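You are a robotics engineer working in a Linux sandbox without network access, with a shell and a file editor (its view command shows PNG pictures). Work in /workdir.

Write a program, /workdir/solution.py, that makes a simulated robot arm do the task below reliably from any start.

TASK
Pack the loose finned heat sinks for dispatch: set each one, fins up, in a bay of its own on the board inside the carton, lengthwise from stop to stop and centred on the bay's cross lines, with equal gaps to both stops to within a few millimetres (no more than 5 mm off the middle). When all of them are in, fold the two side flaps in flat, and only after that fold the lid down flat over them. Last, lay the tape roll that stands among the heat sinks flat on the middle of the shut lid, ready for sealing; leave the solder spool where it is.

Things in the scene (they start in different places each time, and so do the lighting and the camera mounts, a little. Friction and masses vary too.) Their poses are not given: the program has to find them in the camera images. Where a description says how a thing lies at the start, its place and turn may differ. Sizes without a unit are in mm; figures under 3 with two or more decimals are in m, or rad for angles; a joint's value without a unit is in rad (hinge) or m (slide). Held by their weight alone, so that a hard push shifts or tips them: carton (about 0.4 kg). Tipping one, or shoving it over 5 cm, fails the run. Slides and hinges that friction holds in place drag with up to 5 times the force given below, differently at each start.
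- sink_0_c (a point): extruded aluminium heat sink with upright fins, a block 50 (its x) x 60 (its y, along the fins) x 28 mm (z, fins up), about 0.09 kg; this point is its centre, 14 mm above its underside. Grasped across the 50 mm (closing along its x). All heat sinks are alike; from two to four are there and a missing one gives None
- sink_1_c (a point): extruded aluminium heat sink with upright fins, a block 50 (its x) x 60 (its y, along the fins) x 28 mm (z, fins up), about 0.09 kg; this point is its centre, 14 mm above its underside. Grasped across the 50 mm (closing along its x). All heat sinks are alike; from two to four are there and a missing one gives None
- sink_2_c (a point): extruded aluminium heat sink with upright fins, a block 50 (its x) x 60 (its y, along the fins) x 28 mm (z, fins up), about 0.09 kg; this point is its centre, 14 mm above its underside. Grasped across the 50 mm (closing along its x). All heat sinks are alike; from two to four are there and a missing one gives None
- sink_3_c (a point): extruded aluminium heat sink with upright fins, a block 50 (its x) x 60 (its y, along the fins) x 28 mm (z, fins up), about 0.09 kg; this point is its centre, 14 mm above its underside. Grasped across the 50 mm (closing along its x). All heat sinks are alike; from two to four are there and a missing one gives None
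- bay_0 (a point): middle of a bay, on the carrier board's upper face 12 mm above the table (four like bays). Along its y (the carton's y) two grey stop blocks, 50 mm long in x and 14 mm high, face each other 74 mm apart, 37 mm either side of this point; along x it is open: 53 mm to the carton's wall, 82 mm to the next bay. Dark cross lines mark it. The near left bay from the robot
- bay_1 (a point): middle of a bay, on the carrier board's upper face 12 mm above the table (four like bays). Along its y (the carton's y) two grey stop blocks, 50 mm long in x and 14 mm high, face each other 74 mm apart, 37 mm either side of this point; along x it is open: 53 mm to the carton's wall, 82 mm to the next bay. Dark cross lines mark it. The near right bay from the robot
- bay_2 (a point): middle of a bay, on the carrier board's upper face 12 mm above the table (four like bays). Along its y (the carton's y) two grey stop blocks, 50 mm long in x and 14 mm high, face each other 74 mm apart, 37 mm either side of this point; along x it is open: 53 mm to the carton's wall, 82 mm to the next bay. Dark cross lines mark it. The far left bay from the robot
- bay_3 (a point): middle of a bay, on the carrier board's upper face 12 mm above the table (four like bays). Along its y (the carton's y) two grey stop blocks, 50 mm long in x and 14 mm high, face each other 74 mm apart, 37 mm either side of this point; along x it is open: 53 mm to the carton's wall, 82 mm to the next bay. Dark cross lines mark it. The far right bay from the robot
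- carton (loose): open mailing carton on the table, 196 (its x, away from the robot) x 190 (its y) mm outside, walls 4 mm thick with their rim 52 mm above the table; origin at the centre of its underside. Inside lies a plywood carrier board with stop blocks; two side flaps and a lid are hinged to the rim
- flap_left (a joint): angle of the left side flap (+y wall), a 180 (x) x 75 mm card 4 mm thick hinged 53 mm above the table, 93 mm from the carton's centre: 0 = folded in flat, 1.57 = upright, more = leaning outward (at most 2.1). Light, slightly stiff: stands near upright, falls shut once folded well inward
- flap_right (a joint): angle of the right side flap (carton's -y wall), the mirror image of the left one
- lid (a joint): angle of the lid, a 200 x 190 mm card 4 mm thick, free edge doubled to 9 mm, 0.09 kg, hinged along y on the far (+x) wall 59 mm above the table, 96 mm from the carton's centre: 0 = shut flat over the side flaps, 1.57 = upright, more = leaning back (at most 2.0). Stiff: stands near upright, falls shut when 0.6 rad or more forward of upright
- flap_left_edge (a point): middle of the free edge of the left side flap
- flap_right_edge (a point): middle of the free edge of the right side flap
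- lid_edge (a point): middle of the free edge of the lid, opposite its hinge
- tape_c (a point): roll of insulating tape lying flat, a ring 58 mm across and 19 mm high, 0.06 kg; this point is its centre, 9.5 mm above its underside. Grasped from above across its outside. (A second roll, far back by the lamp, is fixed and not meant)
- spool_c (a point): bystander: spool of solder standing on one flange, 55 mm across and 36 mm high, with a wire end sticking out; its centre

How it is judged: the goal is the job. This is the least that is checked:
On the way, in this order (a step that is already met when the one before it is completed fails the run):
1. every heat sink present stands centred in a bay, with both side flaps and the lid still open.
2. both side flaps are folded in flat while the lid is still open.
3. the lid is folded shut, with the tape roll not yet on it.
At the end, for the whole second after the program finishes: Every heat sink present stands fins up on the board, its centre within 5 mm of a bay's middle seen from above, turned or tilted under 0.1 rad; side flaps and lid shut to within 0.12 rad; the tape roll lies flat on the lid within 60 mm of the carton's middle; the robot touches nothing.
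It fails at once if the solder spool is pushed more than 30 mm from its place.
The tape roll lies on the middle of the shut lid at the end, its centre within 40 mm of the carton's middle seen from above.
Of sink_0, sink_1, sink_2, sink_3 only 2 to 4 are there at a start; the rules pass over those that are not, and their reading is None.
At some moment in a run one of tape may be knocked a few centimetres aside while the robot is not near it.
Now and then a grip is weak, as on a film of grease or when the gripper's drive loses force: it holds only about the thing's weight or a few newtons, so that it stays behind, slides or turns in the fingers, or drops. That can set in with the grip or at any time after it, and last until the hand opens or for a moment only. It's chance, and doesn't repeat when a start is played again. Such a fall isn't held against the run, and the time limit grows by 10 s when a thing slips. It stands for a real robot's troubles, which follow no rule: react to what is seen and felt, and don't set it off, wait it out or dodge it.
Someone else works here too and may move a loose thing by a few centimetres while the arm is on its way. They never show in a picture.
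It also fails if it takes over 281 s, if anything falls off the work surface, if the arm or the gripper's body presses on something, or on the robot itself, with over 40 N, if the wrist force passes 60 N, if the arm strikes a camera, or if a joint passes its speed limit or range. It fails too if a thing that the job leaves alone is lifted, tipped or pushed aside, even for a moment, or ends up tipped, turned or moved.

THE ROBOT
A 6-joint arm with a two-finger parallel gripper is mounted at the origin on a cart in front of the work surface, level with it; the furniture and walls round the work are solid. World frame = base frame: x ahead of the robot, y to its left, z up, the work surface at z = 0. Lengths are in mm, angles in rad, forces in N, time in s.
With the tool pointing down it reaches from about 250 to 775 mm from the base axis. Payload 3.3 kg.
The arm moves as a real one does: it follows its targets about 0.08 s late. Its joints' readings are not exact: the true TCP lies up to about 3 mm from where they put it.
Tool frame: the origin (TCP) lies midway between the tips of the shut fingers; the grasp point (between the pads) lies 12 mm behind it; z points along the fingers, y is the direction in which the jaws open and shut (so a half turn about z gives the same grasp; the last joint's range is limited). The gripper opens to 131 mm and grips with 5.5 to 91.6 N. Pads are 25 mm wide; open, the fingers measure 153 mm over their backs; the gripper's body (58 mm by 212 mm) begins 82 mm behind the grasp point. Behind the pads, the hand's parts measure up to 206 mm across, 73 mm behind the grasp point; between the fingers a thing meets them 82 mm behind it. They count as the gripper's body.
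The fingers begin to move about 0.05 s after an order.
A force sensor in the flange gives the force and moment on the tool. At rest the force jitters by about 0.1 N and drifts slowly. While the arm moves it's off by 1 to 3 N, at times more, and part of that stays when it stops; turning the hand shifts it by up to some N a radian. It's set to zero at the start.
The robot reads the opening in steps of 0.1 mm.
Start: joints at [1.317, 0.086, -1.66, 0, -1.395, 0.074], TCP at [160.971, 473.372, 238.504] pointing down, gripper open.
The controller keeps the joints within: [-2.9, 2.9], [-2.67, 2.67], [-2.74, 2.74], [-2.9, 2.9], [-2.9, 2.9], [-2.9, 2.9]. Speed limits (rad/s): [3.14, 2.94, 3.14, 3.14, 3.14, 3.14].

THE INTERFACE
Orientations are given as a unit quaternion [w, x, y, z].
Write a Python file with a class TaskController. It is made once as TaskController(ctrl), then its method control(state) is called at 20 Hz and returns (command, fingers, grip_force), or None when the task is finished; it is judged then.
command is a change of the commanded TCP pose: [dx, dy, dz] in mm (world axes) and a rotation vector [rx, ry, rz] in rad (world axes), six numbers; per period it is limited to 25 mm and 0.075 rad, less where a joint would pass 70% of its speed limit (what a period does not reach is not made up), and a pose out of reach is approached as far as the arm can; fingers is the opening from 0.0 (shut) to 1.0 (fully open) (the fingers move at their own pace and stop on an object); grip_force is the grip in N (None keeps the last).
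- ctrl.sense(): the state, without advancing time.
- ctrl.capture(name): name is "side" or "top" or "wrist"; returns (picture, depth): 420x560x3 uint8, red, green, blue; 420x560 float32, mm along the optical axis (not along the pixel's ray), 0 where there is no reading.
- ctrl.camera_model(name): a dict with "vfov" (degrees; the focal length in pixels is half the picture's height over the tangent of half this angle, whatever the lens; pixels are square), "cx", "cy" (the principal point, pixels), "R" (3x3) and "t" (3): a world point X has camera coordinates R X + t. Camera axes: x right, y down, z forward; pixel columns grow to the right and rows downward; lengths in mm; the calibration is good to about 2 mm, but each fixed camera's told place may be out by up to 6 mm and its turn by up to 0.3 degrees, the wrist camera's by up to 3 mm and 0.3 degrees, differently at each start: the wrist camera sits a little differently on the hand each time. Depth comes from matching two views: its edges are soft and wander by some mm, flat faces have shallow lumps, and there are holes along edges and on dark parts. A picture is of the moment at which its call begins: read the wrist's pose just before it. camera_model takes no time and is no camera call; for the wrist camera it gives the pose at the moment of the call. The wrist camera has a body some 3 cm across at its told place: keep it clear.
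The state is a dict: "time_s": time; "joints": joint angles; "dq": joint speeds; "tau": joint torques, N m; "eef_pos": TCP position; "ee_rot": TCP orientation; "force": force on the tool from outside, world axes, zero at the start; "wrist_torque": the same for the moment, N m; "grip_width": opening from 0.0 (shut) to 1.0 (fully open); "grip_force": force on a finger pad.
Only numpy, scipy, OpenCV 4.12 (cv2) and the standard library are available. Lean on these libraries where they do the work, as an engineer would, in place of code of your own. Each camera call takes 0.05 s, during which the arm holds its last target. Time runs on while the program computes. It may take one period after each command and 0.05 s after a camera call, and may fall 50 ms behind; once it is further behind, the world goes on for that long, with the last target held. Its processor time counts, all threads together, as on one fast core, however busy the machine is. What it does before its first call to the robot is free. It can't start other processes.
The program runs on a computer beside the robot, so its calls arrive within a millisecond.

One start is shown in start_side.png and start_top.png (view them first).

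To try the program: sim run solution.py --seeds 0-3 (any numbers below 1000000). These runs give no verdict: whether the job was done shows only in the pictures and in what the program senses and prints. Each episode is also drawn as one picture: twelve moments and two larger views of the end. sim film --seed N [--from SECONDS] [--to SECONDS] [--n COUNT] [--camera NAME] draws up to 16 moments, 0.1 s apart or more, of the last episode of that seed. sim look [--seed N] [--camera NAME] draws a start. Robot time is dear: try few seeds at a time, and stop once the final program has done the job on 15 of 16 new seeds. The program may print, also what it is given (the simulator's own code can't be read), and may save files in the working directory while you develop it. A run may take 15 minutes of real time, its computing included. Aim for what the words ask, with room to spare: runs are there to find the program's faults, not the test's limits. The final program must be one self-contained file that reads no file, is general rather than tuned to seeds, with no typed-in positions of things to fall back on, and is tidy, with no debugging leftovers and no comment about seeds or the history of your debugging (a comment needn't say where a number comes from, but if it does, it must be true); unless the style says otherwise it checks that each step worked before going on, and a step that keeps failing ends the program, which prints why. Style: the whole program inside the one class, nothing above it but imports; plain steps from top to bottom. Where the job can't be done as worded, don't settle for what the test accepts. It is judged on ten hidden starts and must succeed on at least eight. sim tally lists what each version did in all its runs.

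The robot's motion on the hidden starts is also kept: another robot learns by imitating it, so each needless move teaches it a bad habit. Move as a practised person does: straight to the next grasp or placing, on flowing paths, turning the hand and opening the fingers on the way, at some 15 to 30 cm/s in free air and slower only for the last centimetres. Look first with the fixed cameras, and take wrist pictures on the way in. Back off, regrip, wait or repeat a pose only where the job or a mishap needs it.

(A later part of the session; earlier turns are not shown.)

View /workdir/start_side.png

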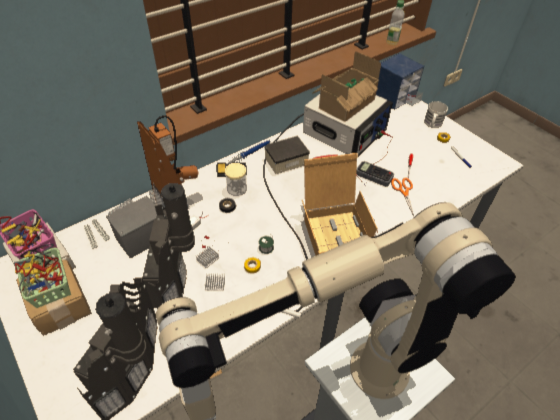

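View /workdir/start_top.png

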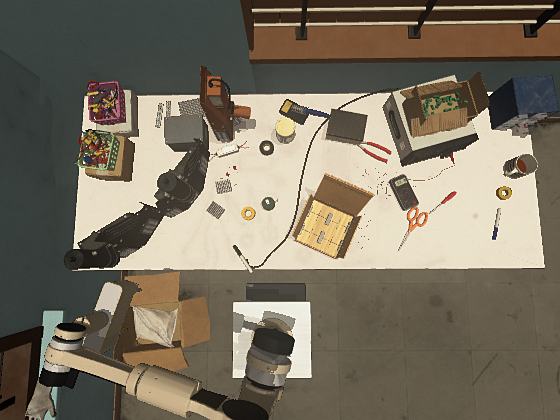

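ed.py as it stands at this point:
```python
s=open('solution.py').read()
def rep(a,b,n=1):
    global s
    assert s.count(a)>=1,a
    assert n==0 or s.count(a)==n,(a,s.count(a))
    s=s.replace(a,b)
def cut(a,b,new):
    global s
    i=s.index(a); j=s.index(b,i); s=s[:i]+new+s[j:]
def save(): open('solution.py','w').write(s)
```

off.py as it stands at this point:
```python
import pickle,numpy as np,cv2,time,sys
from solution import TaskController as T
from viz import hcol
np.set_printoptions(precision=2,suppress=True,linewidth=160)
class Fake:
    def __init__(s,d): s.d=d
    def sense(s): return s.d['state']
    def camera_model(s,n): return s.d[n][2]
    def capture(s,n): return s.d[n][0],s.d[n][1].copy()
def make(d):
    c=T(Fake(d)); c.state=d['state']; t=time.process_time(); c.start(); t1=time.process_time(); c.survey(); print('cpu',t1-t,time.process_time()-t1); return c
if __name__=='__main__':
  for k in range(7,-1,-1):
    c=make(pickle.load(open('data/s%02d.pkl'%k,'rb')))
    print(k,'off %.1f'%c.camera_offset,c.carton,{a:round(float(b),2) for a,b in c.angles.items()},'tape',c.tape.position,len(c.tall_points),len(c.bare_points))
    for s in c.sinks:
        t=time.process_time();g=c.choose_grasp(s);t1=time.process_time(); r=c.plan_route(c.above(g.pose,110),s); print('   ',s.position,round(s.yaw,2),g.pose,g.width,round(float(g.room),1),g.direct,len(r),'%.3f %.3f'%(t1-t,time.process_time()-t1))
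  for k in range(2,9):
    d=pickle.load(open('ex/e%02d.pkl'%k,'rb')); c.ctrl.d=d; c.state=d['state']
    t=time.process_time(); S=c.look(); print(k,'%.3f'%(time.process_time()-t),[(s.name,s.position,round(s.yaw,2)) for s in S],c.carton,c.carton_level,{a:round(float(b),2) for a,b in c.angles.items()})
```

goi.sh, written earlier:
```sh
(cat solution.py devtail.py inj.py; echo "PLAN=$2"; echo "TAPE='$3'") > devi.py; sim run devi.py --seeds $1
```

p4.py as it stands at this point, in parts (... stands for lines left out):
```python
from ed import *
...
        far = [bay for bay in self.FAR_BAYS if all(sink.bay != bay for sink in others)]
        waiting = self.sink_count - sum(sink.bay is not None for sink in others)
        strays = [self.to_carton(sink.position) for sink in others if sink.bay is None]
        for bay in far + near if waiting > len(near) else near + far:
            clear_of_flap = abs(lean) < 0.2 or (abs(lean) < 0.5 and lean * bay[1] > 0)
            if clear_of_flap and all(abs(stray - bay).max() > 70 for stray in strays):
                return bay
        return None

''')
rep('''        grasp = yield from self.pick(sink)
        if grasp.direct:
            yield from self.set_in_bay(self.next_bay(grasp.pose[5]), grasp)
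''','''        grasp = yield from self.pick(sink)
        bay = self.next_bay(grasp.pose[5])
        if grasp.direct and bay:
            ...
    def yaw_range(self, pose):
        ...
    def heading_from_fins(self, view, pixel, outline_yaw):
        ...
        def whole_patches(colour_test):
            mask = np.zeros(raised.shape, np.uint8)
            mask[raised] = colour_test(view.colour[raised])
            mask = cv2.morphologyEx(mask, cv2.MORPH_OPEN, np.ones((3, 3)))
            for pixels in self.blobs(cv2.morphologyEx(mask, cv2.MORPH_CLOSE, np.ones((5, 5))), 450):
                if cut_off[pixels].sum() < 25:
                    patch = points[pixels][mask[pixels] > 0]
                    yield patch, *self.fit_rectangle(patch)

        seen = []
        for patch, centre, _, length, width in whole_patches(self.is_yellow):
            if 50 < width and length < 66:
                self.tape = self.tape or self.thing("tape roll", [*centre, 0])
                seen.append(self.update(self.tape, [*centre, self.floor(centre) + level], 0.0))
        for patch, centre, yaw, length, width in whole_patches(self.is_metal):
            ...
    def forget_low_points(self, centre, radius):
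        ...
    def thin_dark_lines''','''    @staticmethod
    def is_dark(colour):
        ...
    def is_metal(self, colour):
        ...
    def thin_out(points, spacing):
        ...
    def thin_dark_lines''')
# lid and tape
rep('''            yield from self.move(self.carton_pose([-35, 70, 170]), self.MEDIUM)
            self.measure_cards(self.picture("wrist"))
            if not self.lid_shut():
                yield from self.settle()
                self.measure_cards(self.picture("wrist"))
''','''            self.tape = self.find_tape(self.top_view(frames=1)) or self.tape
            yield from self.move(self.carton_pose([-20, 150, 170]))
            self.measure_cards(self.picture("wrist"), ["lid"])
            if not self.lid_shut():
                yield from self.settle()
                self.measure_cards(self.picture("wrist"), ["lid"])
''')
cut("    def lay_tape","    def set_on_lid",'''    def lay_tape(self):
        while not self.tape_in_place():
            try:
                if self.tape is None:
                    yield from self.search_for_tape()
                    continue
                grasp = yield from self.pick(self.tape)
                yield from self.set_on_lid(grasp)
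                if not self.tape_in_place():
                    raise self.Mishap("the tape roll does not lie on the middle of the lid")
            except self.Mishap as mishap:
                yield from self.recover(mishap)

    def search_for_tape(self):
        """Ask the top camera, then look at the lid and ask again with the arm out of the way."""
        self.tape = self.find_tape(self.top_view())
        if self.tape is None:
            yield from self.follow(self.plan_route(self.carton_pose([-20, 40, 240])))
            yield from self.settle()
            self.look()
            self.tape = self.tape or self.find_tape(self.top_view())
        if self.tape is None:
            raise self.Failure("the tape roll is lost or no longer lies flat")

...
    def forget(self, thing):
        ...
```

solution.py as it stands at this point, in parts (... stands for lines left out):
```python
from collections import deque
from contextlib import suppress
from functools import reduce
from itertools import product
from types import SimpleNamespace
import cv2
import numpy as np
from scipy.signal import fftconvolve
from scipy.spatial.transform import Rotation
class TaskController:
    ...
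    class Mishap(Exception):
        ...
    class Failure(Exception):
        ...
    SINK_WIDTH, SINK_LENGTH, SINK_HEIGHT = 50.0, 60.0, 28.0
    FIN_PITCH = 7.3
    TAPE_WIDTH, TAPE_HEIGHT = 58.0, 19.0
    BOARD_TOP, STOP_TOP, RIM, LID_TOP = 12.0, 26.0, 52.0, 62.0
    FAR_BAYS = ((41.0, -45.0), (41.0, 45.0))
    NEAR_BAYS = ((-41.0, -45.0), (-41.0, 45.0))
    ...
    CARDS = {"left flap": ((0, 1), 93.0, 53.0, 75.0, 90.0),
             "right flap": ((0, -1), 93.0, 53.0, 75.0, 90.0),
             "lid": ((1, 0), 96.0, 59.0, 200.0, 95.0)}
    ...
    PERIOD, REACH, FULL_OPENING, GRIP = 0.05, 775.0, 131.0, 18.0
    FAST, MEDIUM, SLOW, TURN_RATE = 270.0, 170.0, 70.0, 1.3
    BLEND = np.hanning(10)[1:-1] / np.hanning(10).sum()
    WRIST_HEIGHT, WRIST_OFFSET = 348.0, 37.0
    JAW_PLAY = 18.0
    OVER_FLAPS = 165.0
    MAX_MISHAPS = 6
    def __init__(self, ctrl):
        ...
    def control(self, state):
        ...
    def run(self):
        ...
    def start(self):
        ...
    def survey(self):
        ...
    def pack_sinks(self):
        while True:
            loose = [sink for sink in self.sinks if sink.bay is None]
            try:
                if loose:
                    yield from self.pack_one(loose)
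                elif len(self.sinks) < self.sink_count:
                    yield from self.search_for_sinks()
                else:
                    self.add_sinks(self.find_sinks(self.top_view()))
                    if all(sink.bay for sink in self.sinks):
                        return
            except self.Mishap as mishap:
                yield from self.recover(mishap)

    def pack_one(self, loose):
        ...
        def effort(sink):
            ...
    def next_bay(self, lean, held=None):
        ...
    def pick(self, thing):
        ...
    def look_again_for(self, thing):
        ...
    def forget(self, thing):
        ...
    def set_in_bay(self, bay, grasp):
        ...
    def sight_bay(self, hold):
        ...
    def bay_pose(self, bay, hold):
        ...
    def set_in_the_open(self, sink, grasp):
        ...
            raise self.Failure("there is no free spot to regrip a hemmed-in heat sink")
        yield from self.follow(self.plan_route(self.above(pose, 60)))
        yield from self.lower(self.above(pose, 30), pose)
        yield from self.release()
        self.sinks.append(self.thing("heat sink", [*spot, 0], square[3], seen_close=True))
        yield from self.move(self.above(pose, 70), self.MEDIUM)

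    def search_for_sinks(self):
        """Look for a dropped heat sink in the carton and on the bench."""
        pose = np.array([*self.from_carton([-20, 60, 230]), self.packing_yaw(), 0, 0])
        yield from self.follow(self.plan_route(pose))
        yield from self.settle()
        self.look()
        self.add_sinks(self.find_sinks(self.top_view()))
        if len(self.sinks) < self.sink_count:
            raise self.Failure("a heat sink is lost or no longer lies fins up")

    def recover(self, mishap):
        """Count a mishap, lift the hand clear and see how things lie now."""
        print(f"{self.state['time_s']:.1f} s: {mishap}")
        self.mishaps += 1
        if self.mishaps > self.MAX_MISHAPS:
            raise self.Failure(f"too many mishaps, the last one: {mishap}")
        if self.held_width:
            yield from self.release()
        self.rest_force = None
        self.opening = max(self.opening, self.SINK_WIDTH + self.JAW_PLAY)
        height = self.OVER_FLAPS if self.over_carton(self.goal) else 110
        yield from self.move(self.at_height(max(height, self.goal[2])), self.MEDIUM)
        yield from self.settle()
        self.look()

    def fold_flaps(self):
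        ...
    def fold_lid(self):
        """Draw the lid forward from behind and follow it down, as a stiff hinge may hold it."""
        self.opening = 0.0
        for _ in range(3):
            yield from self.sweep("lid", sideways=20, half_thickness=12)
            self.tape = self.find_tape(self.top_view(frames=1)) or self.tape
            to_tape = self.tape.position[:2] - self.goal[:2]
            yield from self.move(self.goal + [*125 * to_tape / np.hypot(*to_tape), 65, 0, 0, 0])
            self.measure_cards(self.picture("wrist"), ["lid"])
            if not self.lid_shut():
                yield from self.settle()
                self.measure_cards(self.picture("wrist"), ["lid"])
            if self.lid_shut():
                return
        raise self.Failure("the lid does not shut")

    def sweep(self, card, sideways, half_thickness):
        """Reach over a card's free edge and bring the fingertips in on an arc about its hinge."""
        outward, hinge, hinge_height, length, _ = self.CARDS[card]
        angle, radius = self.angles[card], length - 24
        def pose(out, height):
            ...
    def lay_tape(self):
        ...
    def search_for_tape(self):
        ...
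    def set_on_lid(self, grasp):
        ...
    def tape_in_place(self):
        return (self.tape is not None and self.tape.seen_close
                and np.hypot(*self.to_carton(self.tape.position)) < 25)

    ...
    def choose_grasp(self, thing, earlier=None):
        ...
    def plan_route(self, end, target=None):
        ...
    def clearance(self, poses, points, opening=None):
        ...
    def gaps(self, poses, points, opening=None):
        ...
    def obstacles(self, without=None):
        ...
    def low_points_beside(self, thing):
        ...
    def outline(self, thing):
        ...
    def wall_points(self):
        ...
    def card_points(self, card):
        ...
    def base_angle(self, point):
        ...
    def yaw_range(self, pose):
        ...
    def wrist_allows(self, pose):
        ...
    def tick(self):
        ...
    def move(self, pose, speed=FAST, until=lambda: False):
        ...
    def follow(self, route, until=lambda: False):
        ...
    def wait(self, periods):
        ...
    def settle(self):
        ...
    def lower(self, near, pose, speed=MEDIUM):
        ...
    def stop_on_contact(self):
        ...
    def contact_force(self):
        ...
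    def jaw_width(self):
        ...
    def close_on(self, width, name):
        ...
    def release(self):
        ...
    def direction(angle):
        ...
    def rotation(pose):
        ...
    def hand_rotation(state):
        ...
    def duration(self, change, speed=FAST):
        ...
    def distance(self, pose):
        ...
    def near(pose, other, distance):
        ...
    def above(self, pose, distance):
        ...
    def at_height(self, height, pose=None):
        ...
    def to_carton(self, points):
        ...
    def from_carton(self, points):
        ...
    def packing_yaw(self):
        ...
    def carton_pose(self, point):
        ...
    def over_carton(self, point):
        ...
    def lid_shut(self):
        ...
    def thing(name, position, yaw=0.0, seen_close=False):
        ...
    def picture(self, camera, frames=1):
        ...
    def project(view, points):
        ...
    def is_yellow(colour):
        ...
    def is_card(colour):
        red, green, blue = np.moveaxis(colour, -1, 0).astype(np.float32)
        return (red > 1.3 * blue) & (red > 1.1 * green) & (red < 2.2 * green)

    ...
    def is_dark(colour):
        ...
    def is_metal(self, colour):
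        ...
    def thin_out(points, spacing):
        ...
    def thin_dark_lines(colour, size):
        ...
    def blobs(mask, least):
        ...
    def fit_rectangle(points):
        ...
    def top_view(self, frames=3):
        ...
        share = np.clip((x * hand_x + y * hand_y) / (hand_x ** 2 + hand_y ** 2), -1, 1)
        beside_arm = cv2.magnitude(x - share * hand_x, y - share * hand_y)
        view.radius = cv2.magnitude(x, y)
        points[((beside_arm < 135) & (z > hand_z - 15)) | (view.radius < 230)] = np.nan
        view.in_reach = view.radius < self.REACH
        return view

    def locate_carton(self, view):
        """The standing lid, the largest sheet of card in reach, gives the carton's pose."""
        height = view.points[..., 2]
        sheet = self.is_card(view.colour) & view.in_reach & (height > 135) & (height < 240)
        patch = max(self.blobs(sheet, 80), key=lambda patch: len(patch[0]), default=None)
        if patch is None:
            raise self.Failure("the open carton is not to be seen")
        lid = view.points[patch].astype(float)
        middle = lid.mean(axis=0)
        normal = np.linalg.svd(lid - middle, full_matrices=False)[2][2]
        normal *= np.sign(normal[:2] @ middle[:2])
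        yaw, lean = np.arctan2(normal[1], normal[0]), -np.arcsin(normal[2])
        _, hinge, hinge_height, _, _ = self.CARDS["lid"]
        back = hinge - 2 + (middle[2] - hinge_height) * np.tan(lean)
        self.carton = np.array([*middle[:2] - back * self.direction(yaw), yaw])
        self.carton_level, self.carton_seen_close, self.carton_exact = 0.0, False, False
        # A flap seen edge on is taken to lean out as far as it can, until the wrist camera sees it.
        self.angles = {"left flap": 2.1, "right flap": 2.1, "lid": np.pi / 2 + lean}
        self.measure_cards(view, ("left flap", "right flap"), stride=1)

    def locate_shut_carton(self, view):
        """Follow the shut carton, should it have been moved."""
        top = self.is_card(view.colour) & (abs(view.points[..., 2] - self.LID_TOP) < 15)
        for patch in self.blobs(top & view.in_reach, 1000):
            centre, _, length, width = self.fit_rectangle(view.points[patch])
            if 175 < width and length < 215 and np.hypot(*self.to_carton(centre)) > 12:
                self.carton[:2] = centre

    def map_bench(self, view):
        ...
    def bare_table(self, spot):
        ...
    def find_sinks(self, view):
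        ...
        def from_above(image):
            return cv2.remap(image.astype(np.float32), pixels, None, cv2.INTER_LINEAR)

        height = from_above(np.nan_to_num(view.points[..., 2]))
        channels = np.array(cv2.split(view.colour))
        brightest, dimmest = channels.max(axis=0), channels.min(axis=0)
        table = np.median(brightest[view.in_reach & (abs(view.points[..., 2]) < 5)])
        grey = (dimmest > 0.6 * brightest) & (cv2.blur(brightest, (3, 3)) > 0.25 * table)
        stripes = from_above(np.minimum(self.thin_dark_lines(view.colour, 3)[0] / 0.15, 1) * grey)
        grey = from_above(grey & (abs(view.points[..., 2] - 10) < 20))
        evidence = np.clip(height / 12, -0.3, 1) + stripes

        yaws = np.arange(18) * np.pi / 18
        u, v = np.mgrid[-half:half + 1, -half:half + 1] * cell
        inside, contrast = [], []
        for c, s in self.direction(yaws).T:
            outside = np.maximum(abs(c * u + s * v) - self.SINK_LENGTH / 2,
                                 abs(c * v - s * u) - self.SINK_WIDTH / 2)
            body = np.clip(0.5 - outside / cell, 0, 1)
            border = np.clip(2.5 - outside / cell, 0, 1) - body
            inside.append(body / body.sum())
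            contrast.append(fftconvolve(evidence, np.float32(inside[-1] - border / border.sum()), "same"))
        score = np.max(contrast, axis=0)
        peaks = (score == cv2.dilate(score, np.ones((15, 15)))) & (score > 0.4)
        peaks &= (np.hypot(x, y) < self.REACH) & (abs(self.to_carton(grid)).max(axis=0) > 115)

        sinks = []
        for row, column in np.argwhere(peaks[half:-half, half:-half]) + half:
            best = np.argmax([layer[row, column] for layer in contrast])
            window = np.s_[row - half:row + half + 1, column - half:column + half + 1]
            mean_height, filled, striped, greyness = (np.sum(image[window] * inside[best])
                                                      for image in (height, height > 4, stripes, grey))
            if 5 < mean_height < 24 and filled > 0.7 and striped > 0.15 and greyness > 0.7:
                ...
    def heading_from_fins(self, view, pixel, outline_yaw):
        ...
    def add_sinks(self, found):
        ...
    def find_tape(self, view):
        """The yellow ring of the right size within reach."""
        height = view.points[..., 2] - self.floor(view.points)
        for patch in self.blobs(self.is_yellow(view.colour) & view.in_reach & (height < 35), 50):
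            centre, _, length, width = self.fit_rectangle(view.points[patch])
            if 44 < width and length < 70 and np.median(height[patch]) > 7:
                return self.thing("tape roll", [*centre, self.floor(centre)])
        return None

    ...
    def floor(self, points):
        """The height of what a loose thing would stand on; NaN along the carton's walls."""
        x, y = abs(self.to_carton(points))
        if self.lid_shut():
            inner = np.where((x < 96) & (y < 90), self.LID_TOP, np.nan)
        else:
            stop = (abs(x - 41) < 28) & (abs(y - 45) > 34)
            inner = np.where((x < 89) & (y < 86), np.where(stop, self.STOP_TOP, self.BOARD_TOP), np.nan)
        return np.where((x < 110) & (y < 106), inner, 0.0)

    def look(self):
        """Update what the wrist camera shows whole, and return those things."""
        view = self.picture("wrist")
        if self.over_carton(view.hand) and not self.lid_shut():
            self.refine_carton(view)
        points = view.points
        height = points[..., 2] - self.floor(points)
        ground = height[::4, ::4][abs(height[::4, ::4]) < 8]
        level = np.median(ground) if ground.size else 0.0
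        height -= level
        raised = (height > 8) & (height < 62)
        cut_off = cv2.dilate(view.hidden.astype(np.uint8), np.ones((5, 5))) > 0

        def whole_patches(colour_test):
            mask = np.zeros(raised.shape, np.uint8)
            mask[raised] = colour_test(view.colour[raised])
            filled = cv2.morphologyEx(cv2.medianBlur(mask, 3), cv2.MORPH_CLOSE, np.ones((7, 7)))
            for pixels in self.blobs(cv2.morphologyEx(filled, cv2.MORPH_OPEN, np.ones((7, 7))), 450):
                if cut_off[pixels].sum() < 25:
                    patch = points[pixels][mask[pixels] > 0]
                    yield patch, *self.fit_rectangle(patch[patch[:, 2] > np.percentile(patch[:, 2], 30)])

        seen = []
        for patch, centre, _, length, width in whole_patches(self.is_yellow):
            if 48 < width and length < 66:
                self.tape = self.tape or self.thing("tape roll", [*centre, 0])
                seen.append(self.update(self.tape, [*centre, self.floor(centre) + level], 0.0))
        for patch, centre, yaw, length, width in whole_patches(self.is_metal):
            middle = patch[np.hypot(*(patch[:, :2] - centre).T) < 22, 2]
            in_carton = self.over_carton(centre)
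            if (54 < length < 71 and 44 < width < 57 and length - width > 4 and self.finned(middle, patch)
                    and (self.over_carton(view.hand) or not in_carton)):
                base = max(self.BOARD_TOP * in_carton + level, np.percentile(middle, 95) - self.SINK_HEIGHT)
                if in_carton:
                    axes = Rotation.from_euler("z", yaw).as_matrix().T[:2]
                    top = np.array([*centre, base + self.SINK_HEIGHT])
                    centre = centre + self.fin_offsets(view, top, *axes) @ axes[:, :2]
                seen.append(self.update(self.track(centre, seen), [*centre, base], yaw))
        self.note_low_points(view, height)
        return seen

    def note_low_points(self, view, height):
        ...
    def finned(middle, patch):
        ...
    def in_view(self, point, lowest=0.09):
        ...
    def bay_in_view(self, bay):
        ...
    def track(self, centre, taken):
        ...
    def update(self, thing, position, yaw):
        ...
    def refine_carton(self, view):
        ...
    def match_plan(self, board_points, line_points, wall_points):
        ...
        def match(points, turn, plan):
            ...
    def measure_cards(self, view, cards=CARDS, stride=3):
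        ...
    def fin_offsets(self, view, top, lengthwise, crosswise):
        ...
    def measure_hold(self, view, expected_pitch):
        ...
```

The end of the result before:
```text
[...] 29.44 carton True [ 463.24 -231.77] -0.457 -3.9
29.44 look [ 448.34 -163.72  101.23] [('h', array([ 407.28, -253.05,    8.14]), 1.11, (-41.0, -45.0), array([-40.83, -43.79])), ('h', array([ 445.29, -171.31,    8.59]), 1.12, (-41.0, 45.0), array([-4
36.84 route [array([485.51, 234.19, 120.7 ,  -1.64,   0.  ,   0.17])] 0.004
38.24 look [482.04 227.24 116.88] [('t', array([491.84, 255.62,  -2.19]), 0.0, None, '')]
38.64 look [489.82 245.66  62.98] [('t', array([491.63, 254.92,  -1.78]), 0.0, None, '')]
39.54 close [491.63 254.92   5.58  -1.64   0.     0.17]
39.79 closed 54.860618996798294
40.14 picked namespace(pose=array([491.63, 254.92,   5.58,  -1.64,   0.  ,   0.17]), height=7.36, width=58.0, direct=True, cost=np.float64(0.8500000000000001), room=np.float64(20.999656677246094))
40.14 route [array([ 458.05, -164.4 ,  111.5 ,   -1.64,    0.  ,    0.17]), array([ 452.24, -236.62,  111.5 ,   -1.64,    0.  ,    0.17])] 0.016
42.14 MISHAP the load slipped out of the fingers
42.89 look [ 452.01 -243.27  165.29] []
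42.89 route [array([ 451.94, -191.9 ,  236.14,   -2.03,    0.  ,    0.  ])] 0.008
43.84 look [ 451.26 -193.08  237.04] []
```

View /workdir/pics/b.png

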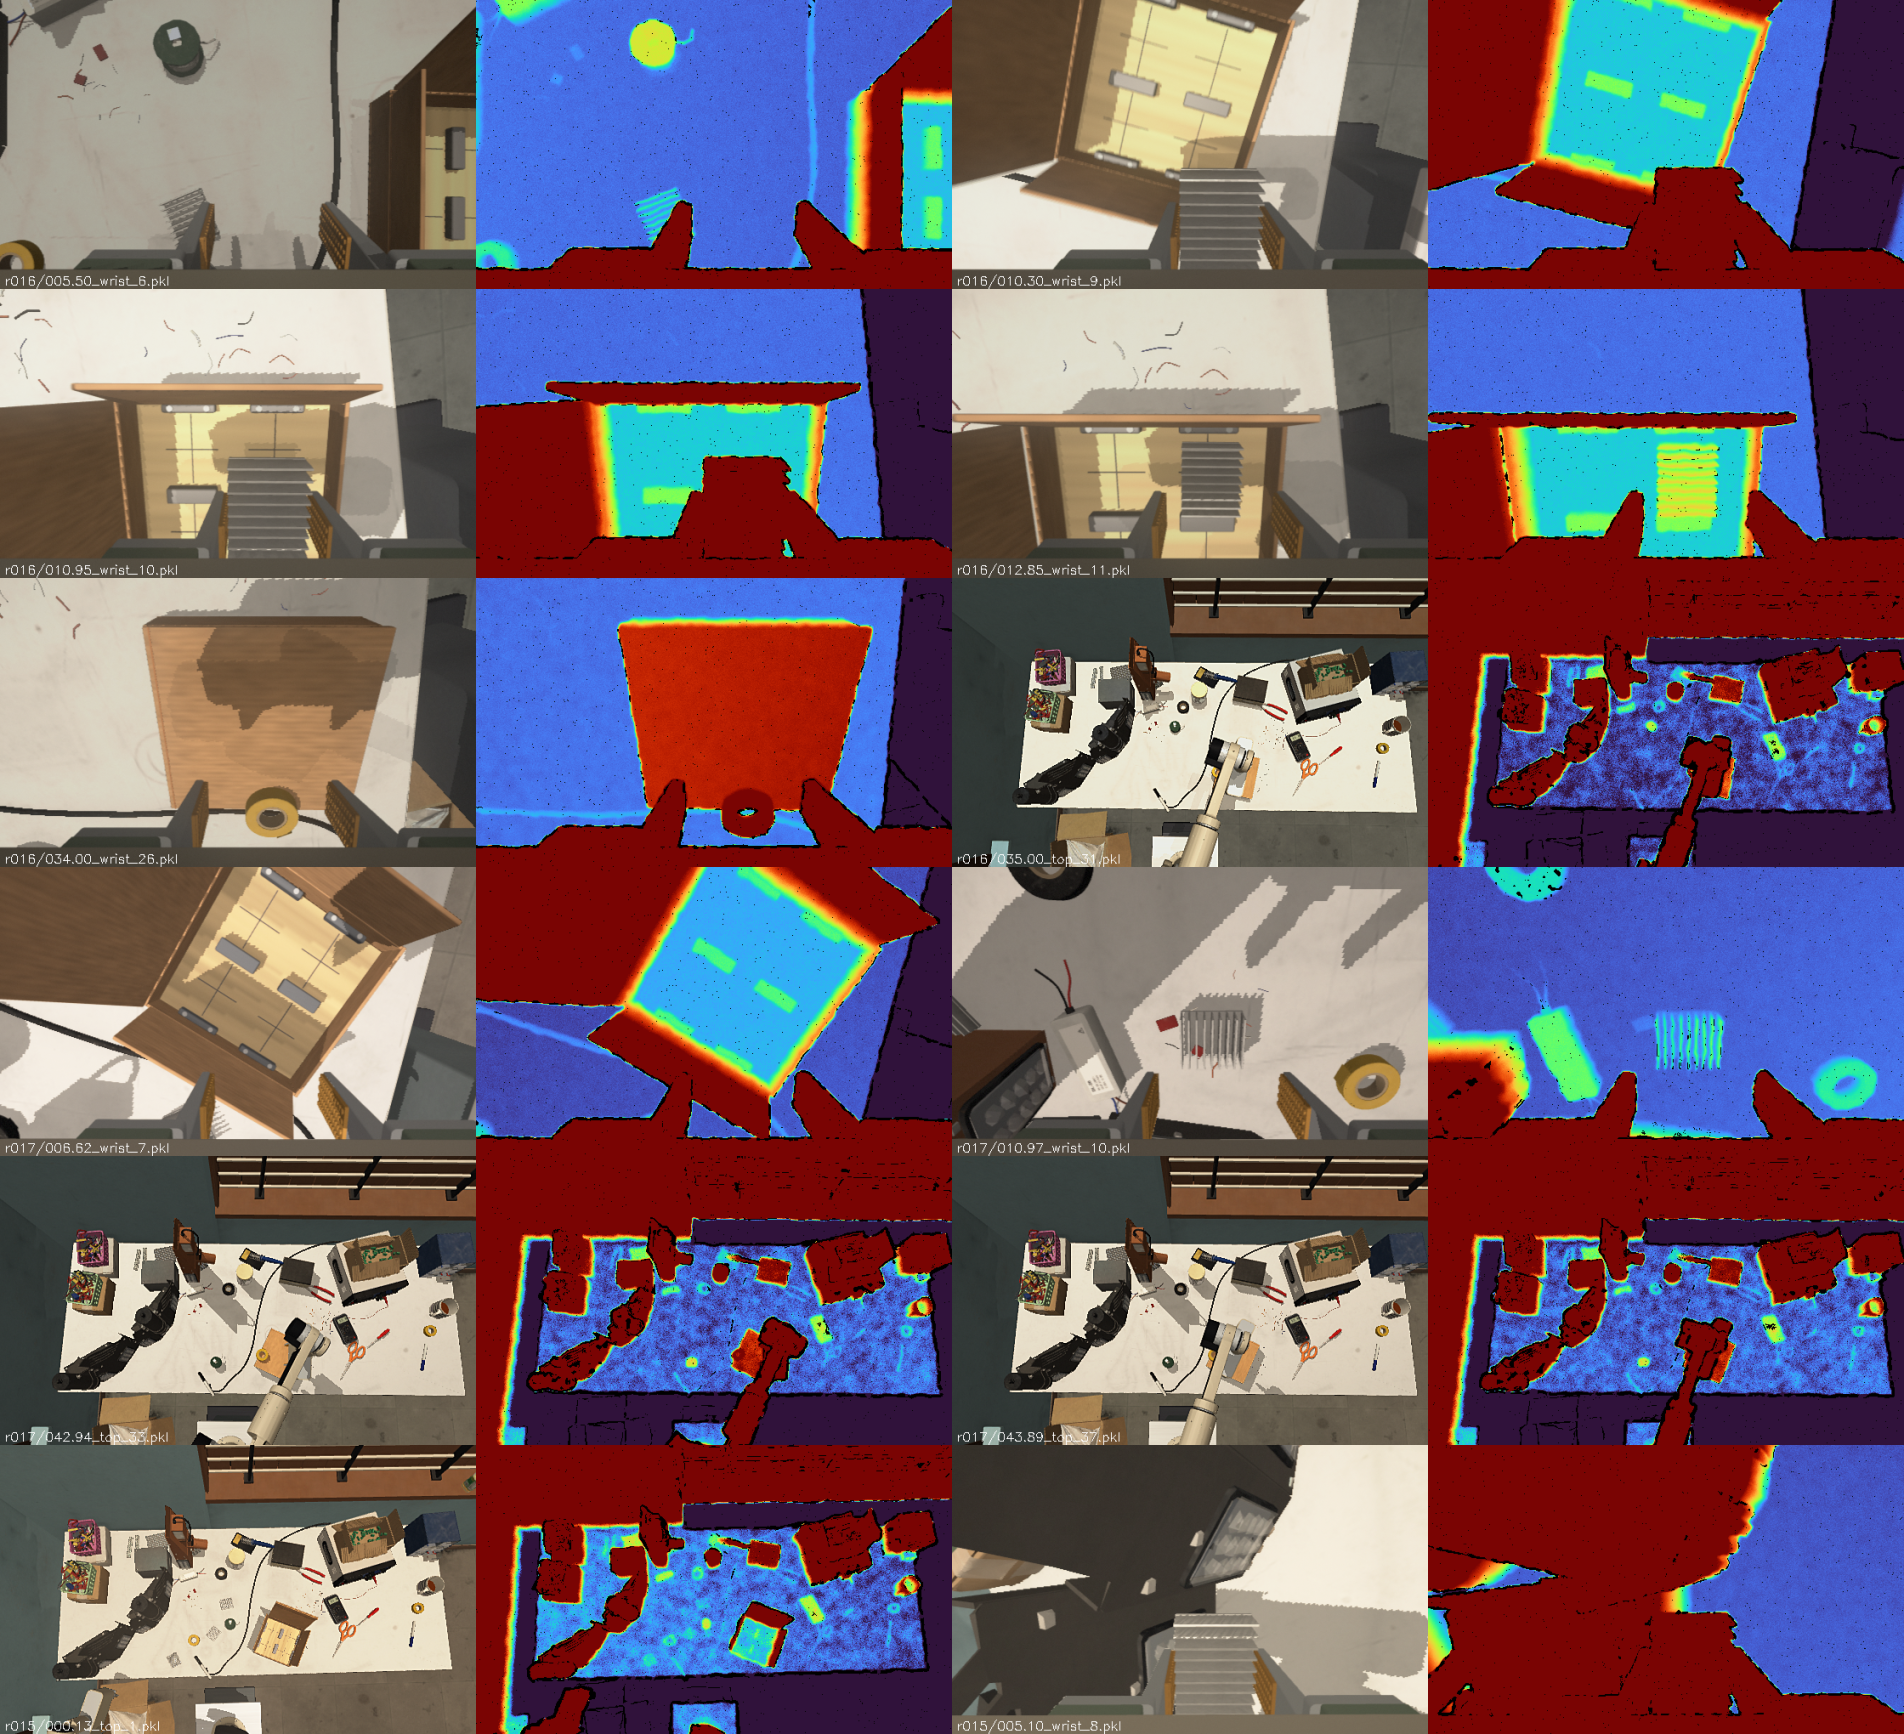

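```bash
cd /workdir; cat > p12.py <<'E'
from ed import *
cut("    def locate_carton","        self.carton_level, self.carton_seen",'''    def locate_carton(self, view):
        """The carton's pose follows from its lid: a standing sheet of card with the board before it."""
        _, hinge, hinge_height, _, _ = self.CARDS["lid"]
        card, height = self.is_card(view.colour) & view.in_reach, view.points[..., 2]
        wood = (self.is_yellow(view.colour) | card) & view.in_reach & (abs(height - self.BOARD_TOP) < 9)
        candidates = []
        for patch in self.blobs(card & (height > 135) & (height < 240), 80):
            sheet = view.points[patch].astype(float)
            middle = sheet.mean(axis=0)
            normal = np.linalg.svd(sheet - middle, full_matrices=False)[2][2]
            normal *= np.sign(normal[:2] @ middle[:2])
            yaw, lean = np.arctan2(normal[1], normal[0]), -np.arcsin(normal[2])
            back = hinge - 2 + (middle[2] - hinge_height) * np.tan(lean)
            self.carton = np.array([*middle[:2] - back * self.direction(yaw), yaw])
            board_pixels = np.sum(abs(self.to_carton(view.points[wood])).max(axis=0) < 90)
            candidates.append((board_pixels, self.carton, lean))
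        board_pixels, self.carton, lean = max(candidates, key=lambda entry: entry[0], default=(0, None, 0))
        if board_pixels < 300:
            raise self.Failure("the open carton is not to be seen")
''')
rep("(red > 1.3 * blue) & (red > 1.1 * green)","(red > 1.3 * blue + 6) & (red > 1.1 * green)")
rep("np.hypot(*self.to_carton(centre)) > 12","np.hypot(*self.to_carton(centre)) > 16")
rep("self.to_carton(self.tape.position)) < 25","self.to_carton(self.tape.position)) < 20")
cut("        if self.lid_shut():\n            inner","    def look(self",'''        if self.lid_shut():
            beside = np.where((x < 101) & (y < 98), np.nan, 0.0)
            return np.where((x < 145) & (y < 140) & (points[..., 2] > self.RIM), self.LID_TOP, beside)
        stop = (abs(x - 41) < 28) & (abs(y - 45) > 34)
        inner = np.where((x < 89) & (y < 86), np.where(stop, self.STOP_TOP, self.BOARD_TOP), np.nan)
        return np.where((x < 105) & (y < 102), inner, 0.0)

''')
cut("        height = view.points[..., 2] - self.floor(view.points)\n        for patch","        return None\n\n    # ---",'''        floor = self.floor(view.points)
        height = view.points[..., 2] - floor
        yellow = self.is_yellow(view.colour) & view.in_reach & (height < 35) & ((floor == 0) | (height > 8))
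        for patch in self.blobs(yellow, 50):
            centre, _, length, width = self.fit_rectangle(view.points[patch])
            if 42 < width and length < 72 and np.median(height[patch]) > 7:
                return self.thing("tape roll", [*centre, np.median(floor[patch])])
''')
rep('''                seen.append(self.update(self.tape, [*centre, self.floor(centre) + level], 0.0))
''','''                base = np.percentile(patch[:, 2], 70) - self.TAPE_HEIGHT
                seen.append(self.update(self.tape, [*centre, max(base, level)], 0.0))
''')
cut("    def search_for_sinks","    def recover",'''    def search(self, found, what):
        """Look for a dropped thing with both cameras, from a few places round the carton."""
        for viewpoint in (None, [-10, 190, 210], [-20, 60, 230], [-60, -90, 230]):
            if viewpoint:
                self.opening = self.FULL_OPENING
                yield from self.follow(self.plan_route(self.carton_pose(viewpoint)))
                yield from self.settle()
                self.look()
            if not found():
                view = self.top_view()
                self.add_sinks(self.find_sinks(view))
                self.tape = self.tape or self.find_tape(view)
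            if found():
                return
        raise self.Failure(f"{what} is lost, or does not lie flat and free")

''')
rep("yield from self.search_for_sinks()",'yield from self.search(lambda: len(self.sinks) >= self.sink_count, "a heat sink")')
rep("yield from self.search_for_tape()",'yield from self.search(lambda: self.tape is not None, "the tape roll")')
cut("    def search_for_tape","    def set_on_lid","")
rep('''            self.tape = self.find_tape(self.top_view(frames=1)) or self.tape
            to_tape = self.tape.position[:2] - self.goal[:2]
            yield from self.move(self.goal + [*125 * to_tape / np.hypot(*to_tape), 65, 0, 0, 0])
''','''            self.tape = self.find_tape(self.top_view(frames=1)) or self.tape
            onward = self.tape.position[:2] - self.goal[:2] if self.tape else np.array([0, 1])
            yield from self.move(self.goal + [*125 * onward / np.hypot(*onward), 65, 0, 0, 0])
''')
save()
E
python3 p12.py; cat > rp4.py <<'E'
import sys,glob
from off import *
class F2(Fake):
    def __init__(s,fs): s.q=[pickle.load(open(f,'rb')) for f in fs]; s.i=0
    def sense(s): return s.q[s.i]['state']
    def camera_model(s,n): return s.q[s.i][n][2]
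    def capture(s,n): d=s.q[s.i]; s.i+=1; return d[n][0],d[n][1].copy()
for r in sorted(glob.glob('runs/*')):
    fs=sorted(glob.glob(r+'/*.pkl')); c=T(F2(fs[:4])); c.state=c.ctrl.sense(); c.start(); c.survey()
    print(r,c.carton,'%.2f'%c.angles['lid'],len(c.sinks),c.tape.position,end=' | ')
    for f in [f for f in fs[4:] if 'top' in f]:
        c.ctrl=F2([f]); c.__dict__.update(c.ctrl.q[0]['model']); v=c.top_view(1); t=c.find_tape(v); print(t and t.position.round(),len(c.find_sinks(v)),end=';')
    print()
for f in ('runs/r016/034.00_wrist_26.pkl',glob.glob('runs/r017/042.89*')[0],glob.glob('runs/r013/051.32*')[0]):
    c.ctrl=F2([f]); c.__dict__.update(c.ctrl.q[0]['model']); print(c.look())
E
python3 rp4.py
```

```text
runs/r000 [ 428.4  -213.73   -0.16] 1.81 3 [561.04 130.25   0.  ] | [561. 130.   0.] 0;[561. 130.   0.] 0;[561. 130.   0.] 1;[561. 130.   0.] 0;[561. 132.   0.] 0;[561. 131.   0.] 0;[531.  95.   0.] 0;None 0;
runs/r001 [ 443.65 -327.77   -0.41] 1.77 4 [647.91 163.05   0.  ] | 
runs/r002 [ 479.53 -249.48   -0.42] 1.84 2 [399.57 302.34   0.  ] | [400. 303.   0.] 0;[400. 302.   0.] 0;[398. 303.   0.] 0;[400. 302.   0.] 0;None 0;
runs/r003 [ 405.84 -266.73   -0.27] 1.79 4 [457.06 135.3    0.  ] | 
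runs/r004 [ 405.98 -264.93   -0.28] 1.80 4 [457.11 135.37   0.  ] | 
runs/r005 [ 443.65 -327.77   -0.41] 1.77 4 [647.91 163.05   0.  ] | 
runs/r006 [ 447.17 -294.44   -0.36] 1.74 2 [541.26 119.29   0.  ] | [541. 119.   0.] 0;[541. 119.   0.] 0;[541. 119.   0.] 0;[541. 119.   0.] 0;[607. 103.   0.] 0;[ 362. -310.   62.] 0;
runs/r007 [ 405.84 -266.73   -0.27] 1.79 4 [457.06 135.3    0.  ] | [457. 135.   0.] 0;[457. 135.   0.] 0;[457. 135.   0.] 0;[411. 131.   0.] 0;[410. 131.   0.] 0;
runs/r008 [ 443.65 -327.77   -0.41] 1.77 4 [647.91 163.05   0.  ] | 
runs/r009 [ 439.83 -224.22   -0.38] 1.71 4 [446.03  41.16   0.  ] | [392.  58.   0.] 0;[392.  58.   0.] 0;[393.  58.   0.] 0;[392.  58.   0.] 0;[392.  58.   0.] 0;None 0;
runs/r010 [ 452.54 -252.87   -0.33] 1.85 3 [434.87 238.41   0.  ] | [436. 282.   0.] 0;[437. 282.   0.] 0;[438. 284.   0.] 1;[438. 282.   0.] 0;[436. 282.   0.] 0;None 0;
runs/r011 [ 405.84 -266.73   -0.27] 1.79 4 [457.06 135.3    0.  ] | [457. 135.   0.] 0;[457. 135.   0.] 0;[457. 136.   0.] 0;[410. 132.   0.] 0;None 0;
runs/r012 [ 439.92 -225.31   -0.37] 1.71 4 [445.95  40.98   0.  ] | [393.  58.   0.] 0;[392.  58.   0.] 0;[392.  58.   0.] 0;[393.  58.   0.] 0;None 0;
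runs/r013 [ 443.65 -327.77   -0.41] 1.77 4 [647.91 163.05   0.  ] | [648. 163.   0.] 0;[647. 163.   0.] 0;[647. 163.   0.] 0;[648. 163.   0.] 0;None 0;
runs/r014 [ 415.25 -224.18   -0.21] 1.76 4 [568.61 123.73   0.  ] | [591. 163.   0.] 0;[592. 163.   0.] 0;[592. 162.   0.] 0;[592. 162.   0.] 0;None 0;
runs/r015 [ 444.47 -251.12   -0.41] 1.71 3 [462.1  166.68   0.  ] | 
runs/r016 [ 485.14 -229.99   -0.21] 1.73 2 [482.12 301.91   0.  ] | [482. 302.   0.] 0;[483. 301.   0.] 0;[482. 302.   0.] 0;[482. 302.   0.] 0;None 0;[ 465. -153.   62.] 0;[ 466. -155.   62.] 0;[ 467. -152.   62.] 0;None 0;None 0;None 0;
runs/r017 [ 461.25 -236.94   -0.44] 1.83 2 [500.44 219.19   0.  ] | [501. 219.   0.] 0;[501. 220.   0.] 0;[501. 220.   0.] 0;[487. 254.   0.] 0;None 0;[ 456. -149.   62.] 0;[ 455. -150.   62.] 0;[ 456. -151.   62.] 0;None 0;None 0;None 0;
[namespace(name='tape roll', position=array([ 460.45, -153.51,   64.3 ]), yaw=0.0, bay=None, seen_close=True)]
[]
[namespace(name='tape roll', position=array([ 433.45, -322.22,   63.15]), yaw=0.0, bay=None, seen_close=True)]
```

```bash
cd /workdir; sed 's/^            if 5 < mean_height < 24 and filled/            self.F.append((x[row,column],y[row,column],score[row,column],mean_height,filled,striped,greyness))\n&/' solution.py > sol_dbg.py; cat > rp5.py <<'E'
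import glob,pickle,numpy as np
from sol_dbg import TaskController as T
exec(open('rp4.py').read().split('for r in')[0].replace('from off import *','from off import Fake'))
seen=set();A=[]
for r in sorted(glob.glob('runs/*')):
    fs=sorted(glob.glob(r+'/*.pkl')); c=T(F2(fs[:4])); c.F=[];c.state=c.ctrl.sense(); c.start(); c.survey()
    k=tuple(np.round(c.tape.position/5))
    if k in seen: continue
    seen.add(k); A+=[(r,)+f for f in c.F]
    tops=[f for f in fs[4:] if 'top' in f]
    if len(tops)>3:
        c.F=[];c.ctrl=F2(tops[:3]); c.__dict__.update(c.ctrl.q[0]['model']); c.find_sinks(c.top_view()); A+=[(r+'L',)+f for f in c.F]
for a in sorted(A,key=lambda a:a[3]):
    if a[7]>.5 and a[6]>.1: print(a[0],*['%.2f'%v for v in a[1:]])
E
python3 rp5.py; sh goi.sh 12-14 "['flap','skip','skip','skip','skip','x']" flap
```

```text
runs/r006L 324.00 121.00 0.40 4.47 0.47 0.19 0.87
runs/r009 308.00 113.00 0.41 3.41 0.41 0.29 0.78
runs/r015 348.00 141.00 0.42 4.98 0.46 0.24 0.95
runs/r014 320.00 109.00 0.43 4.74 0.50 0.22 0.86
runs/r014L 324.00 117.00 0.43 4.54 0.50 0.20 0.88
runs/r000L 316.00 121.00 0.44 5.09 0.54 0.26 0.93
runs/r009L 312.00 109.00 0.45 4.27 0.43 0.27 0.80
runs/r000 316.00 121.00 0.46 4.82 0.52 0.24 0.92
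runs/r010 320.00 113.00 0.46 6.08 0.67 0.29 0.98
runs/r010 360.00 141.00 0.46 5.28 0.52 0.19 0.94
runs/r010L 356.00 145.00 0.51 5.16 0.49 0.19 0.95
runs/r010L 320.00 113.00 0.52 7.01 0.68 0.29 0.98
runs/r001 640.00 153.00 0.52 9.32 0.85 0.20 0.51
runs/r009 572.00 1.00 0.79 8.28 0.91 0.54 1.00
runs/r014 564.00 -11.00 0.79 5.96 0.76 0.62 0.99
runs/r015 640.00 9.00 0.81 5.00 0.70 0.63 1.00
runs/r006 544.00 -15.00 0.86 6.69 0.89 0.69 1.00
runs/r001 556.00 -23.00 0.88 13.85 1.00 0.67 1.00
runs/r010 616.00 97.00 0.89 9.41 0.92 0.56 1.00
runs/r002 484.00 53.00 0.90 8.85 0.92 0.49 1.00
runs/r017 680.00 173.00 0.91 13.79 0.95 0.54 0.97
runs/r001 564.00 221.00 0.92 13.02 0.98 0.69 1.00
runs/r015 492.00 69.00 0.92 9.26 0.98 0.58 1.00
runs/r000 692.00 41.00 0.93 9.31 0.96 0.61 1.00
runs/r001 492.00 101.00 0.94 10.34 0.92 0.59 1.00
runs/r009 588.00 133.00 0.94 8.22 0.91 0.57 1.00
runs/r009 692.00 25.00 0.94 10.88 0.94 0.64 1.00
runs/r010 596.00 -11.00 0.97 8.10 0.87 0.56 1.00
runs/r003 576.00 5.00 0.98 10.81 0.93 0.63 1.00
runs/r015 540.00 -15.00 0.98 23.06 0.95 0.40 0.60
runs/r000 564.00 17.00 0.99 10.37 0.98 0.68 1.00
runs/r003 568.00 125.00 0.99 11.34 0.99 0.64 1.00
runs/r003 440.00 25.00 1.00 9.18 0.96 0.65 1.00
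runs/r014 460.00 25.00 1.00 10.30 0.95 0.62 1.00
runs/r001 380.00 365.00 1.00 15.08 0.97 0.66 1.00
runs/r000 448.00 289.00 1.01 13.38 0.97 0.64 1.00
runs/r016 420.00 97.00 1.02 9.26 0.96 0.69 1.00
runs/r015 368.00 265.00 1.03 9.51 0.92 0.67 1.00
runs/r003 452.00 265.00 1.03 13.35 0.99 0.72 1.00
runs/r016 552.00 221.00 1.04 12.15 0.89 0.64 1.00
runs/r010 492.00 169.00 1.04 24.12 0.93 0.43 0.56
runs/r010 468.00 77.00 1.04 11.83 0.98 0.72 1.00
runs/r017 612.00 61.00 1.05 13.38 0.98 0.70 1.00
runs/r002 608.00 5.00 1.06 9.58 0.98 0.70 1.00
runs/r014 436.00 149.00 1.07 10.75 1.00 0.72 1.00
runs/r006 392.00 233.00 1.08 12.30 0.98 0.68 0.99
runs/r009 428.00 269.00 1.08 14.35 0.99 0.70 1.00
runs/r014 428.00 261.00 1.08 15.66 1.00 0.73 0.97
runs/r010L 492.00 169.00 1.10 23.80 0.93 0.44 0.53
seed 12: ran (45.23 s, 0.48 s of it while the program computed)
  peaks (forces smoothed over 0.04 s; joint_speed as a share of its limit): {'wrist_N': 34.66, 'joint_speed': 0.39}; upsets: ['tape knocked at 14.4 s']
  printed:
    runs/r018
    drop flap 5.9 [-24.58 133.55] 176.39024136622888
    6.3 s: the load slipped out of the fingers
    10.9 s: the load slipped out of the fingers
    24.9 s: the hand met something on its way down
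    27.0 s: there is no room for the hand at the heat sink
    28.8 s: there is no room for the hand at the heat sink
    30.7 s: there is no room for the hand at the heat sink
    32.5 s: there is no room for the hand at the heat sink
    34.4 s: there is no room for the hand at the heat sink
    36.3 s: there is no room for the hand at the heat sink
    38.2 s: there is no room for the hand at the heat sink
    40.1 s: there is no room for the hand at the heat sink
    41.9 s: there is no room for the hand at the heat sink
    43.9 s: there is no room for the hand at the heat sink
    Stopped: too many mishaps, the last one: there is no room for the hand at the heat sink
    n 4 err [None, array([-0.45,  0.83,  0.02]), None] tape [-87.1  534.06] [1.76 1.93 1.73]
seed 13: stopped at 19.91 s: the force at the wrist passed 60 N (19.91 s, 0.09 s of it while the program computed)
  peaks (forces smoothed over 0.04 s; joint_speed as a share of its limit): {'wrist_N': 60.58, 'joint_speed': 0.29}; upsets: ['sink_0 was moved 32 mm at 1.7 s']
  printed:
    runs/r020
    3.8 s: the heat sink is not where it was seen
    drop flap 8.4 [ 42.11 127.94] 179.55568054586644
    8.8 s: the load slipped out of the fingers
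    15.0 s: the hand met something on its way down
seed 14: stopped at 45.20 s: the force at the wrist passed 60 N (45.2 s, 0.56 s of it while the program computed)
  peaks (forces smoothed over 0.04 s; joint_speed as a share of its limit): {'wrist_N': 62.48, 'joint_speed': 0.47}; upsets: ['tape knocked at 21.6 s']
  printed:
    runs/r019
    drop flap 6.3 [-23.91 126.52] 173.0153014971997
    6.7 s: the load slipped out of the fingers
    13.4 s: the hand met something on its way down
    15.6 s: there is no room for the hand at the heat sink
    23.0 s: the heat sink does not stand centred in its bay
    35.3 s: the hand met something on its way down
    40.3 s: the hand met something on its way down
seed 12 drawn, picture: /workdir/pics/film_30_12.png
seed 13 drawn, picture: /workdir/pics/film_30_13.png
seed 14 drawn, picture: /workdir/pics/film_30_14.png
3 run
```

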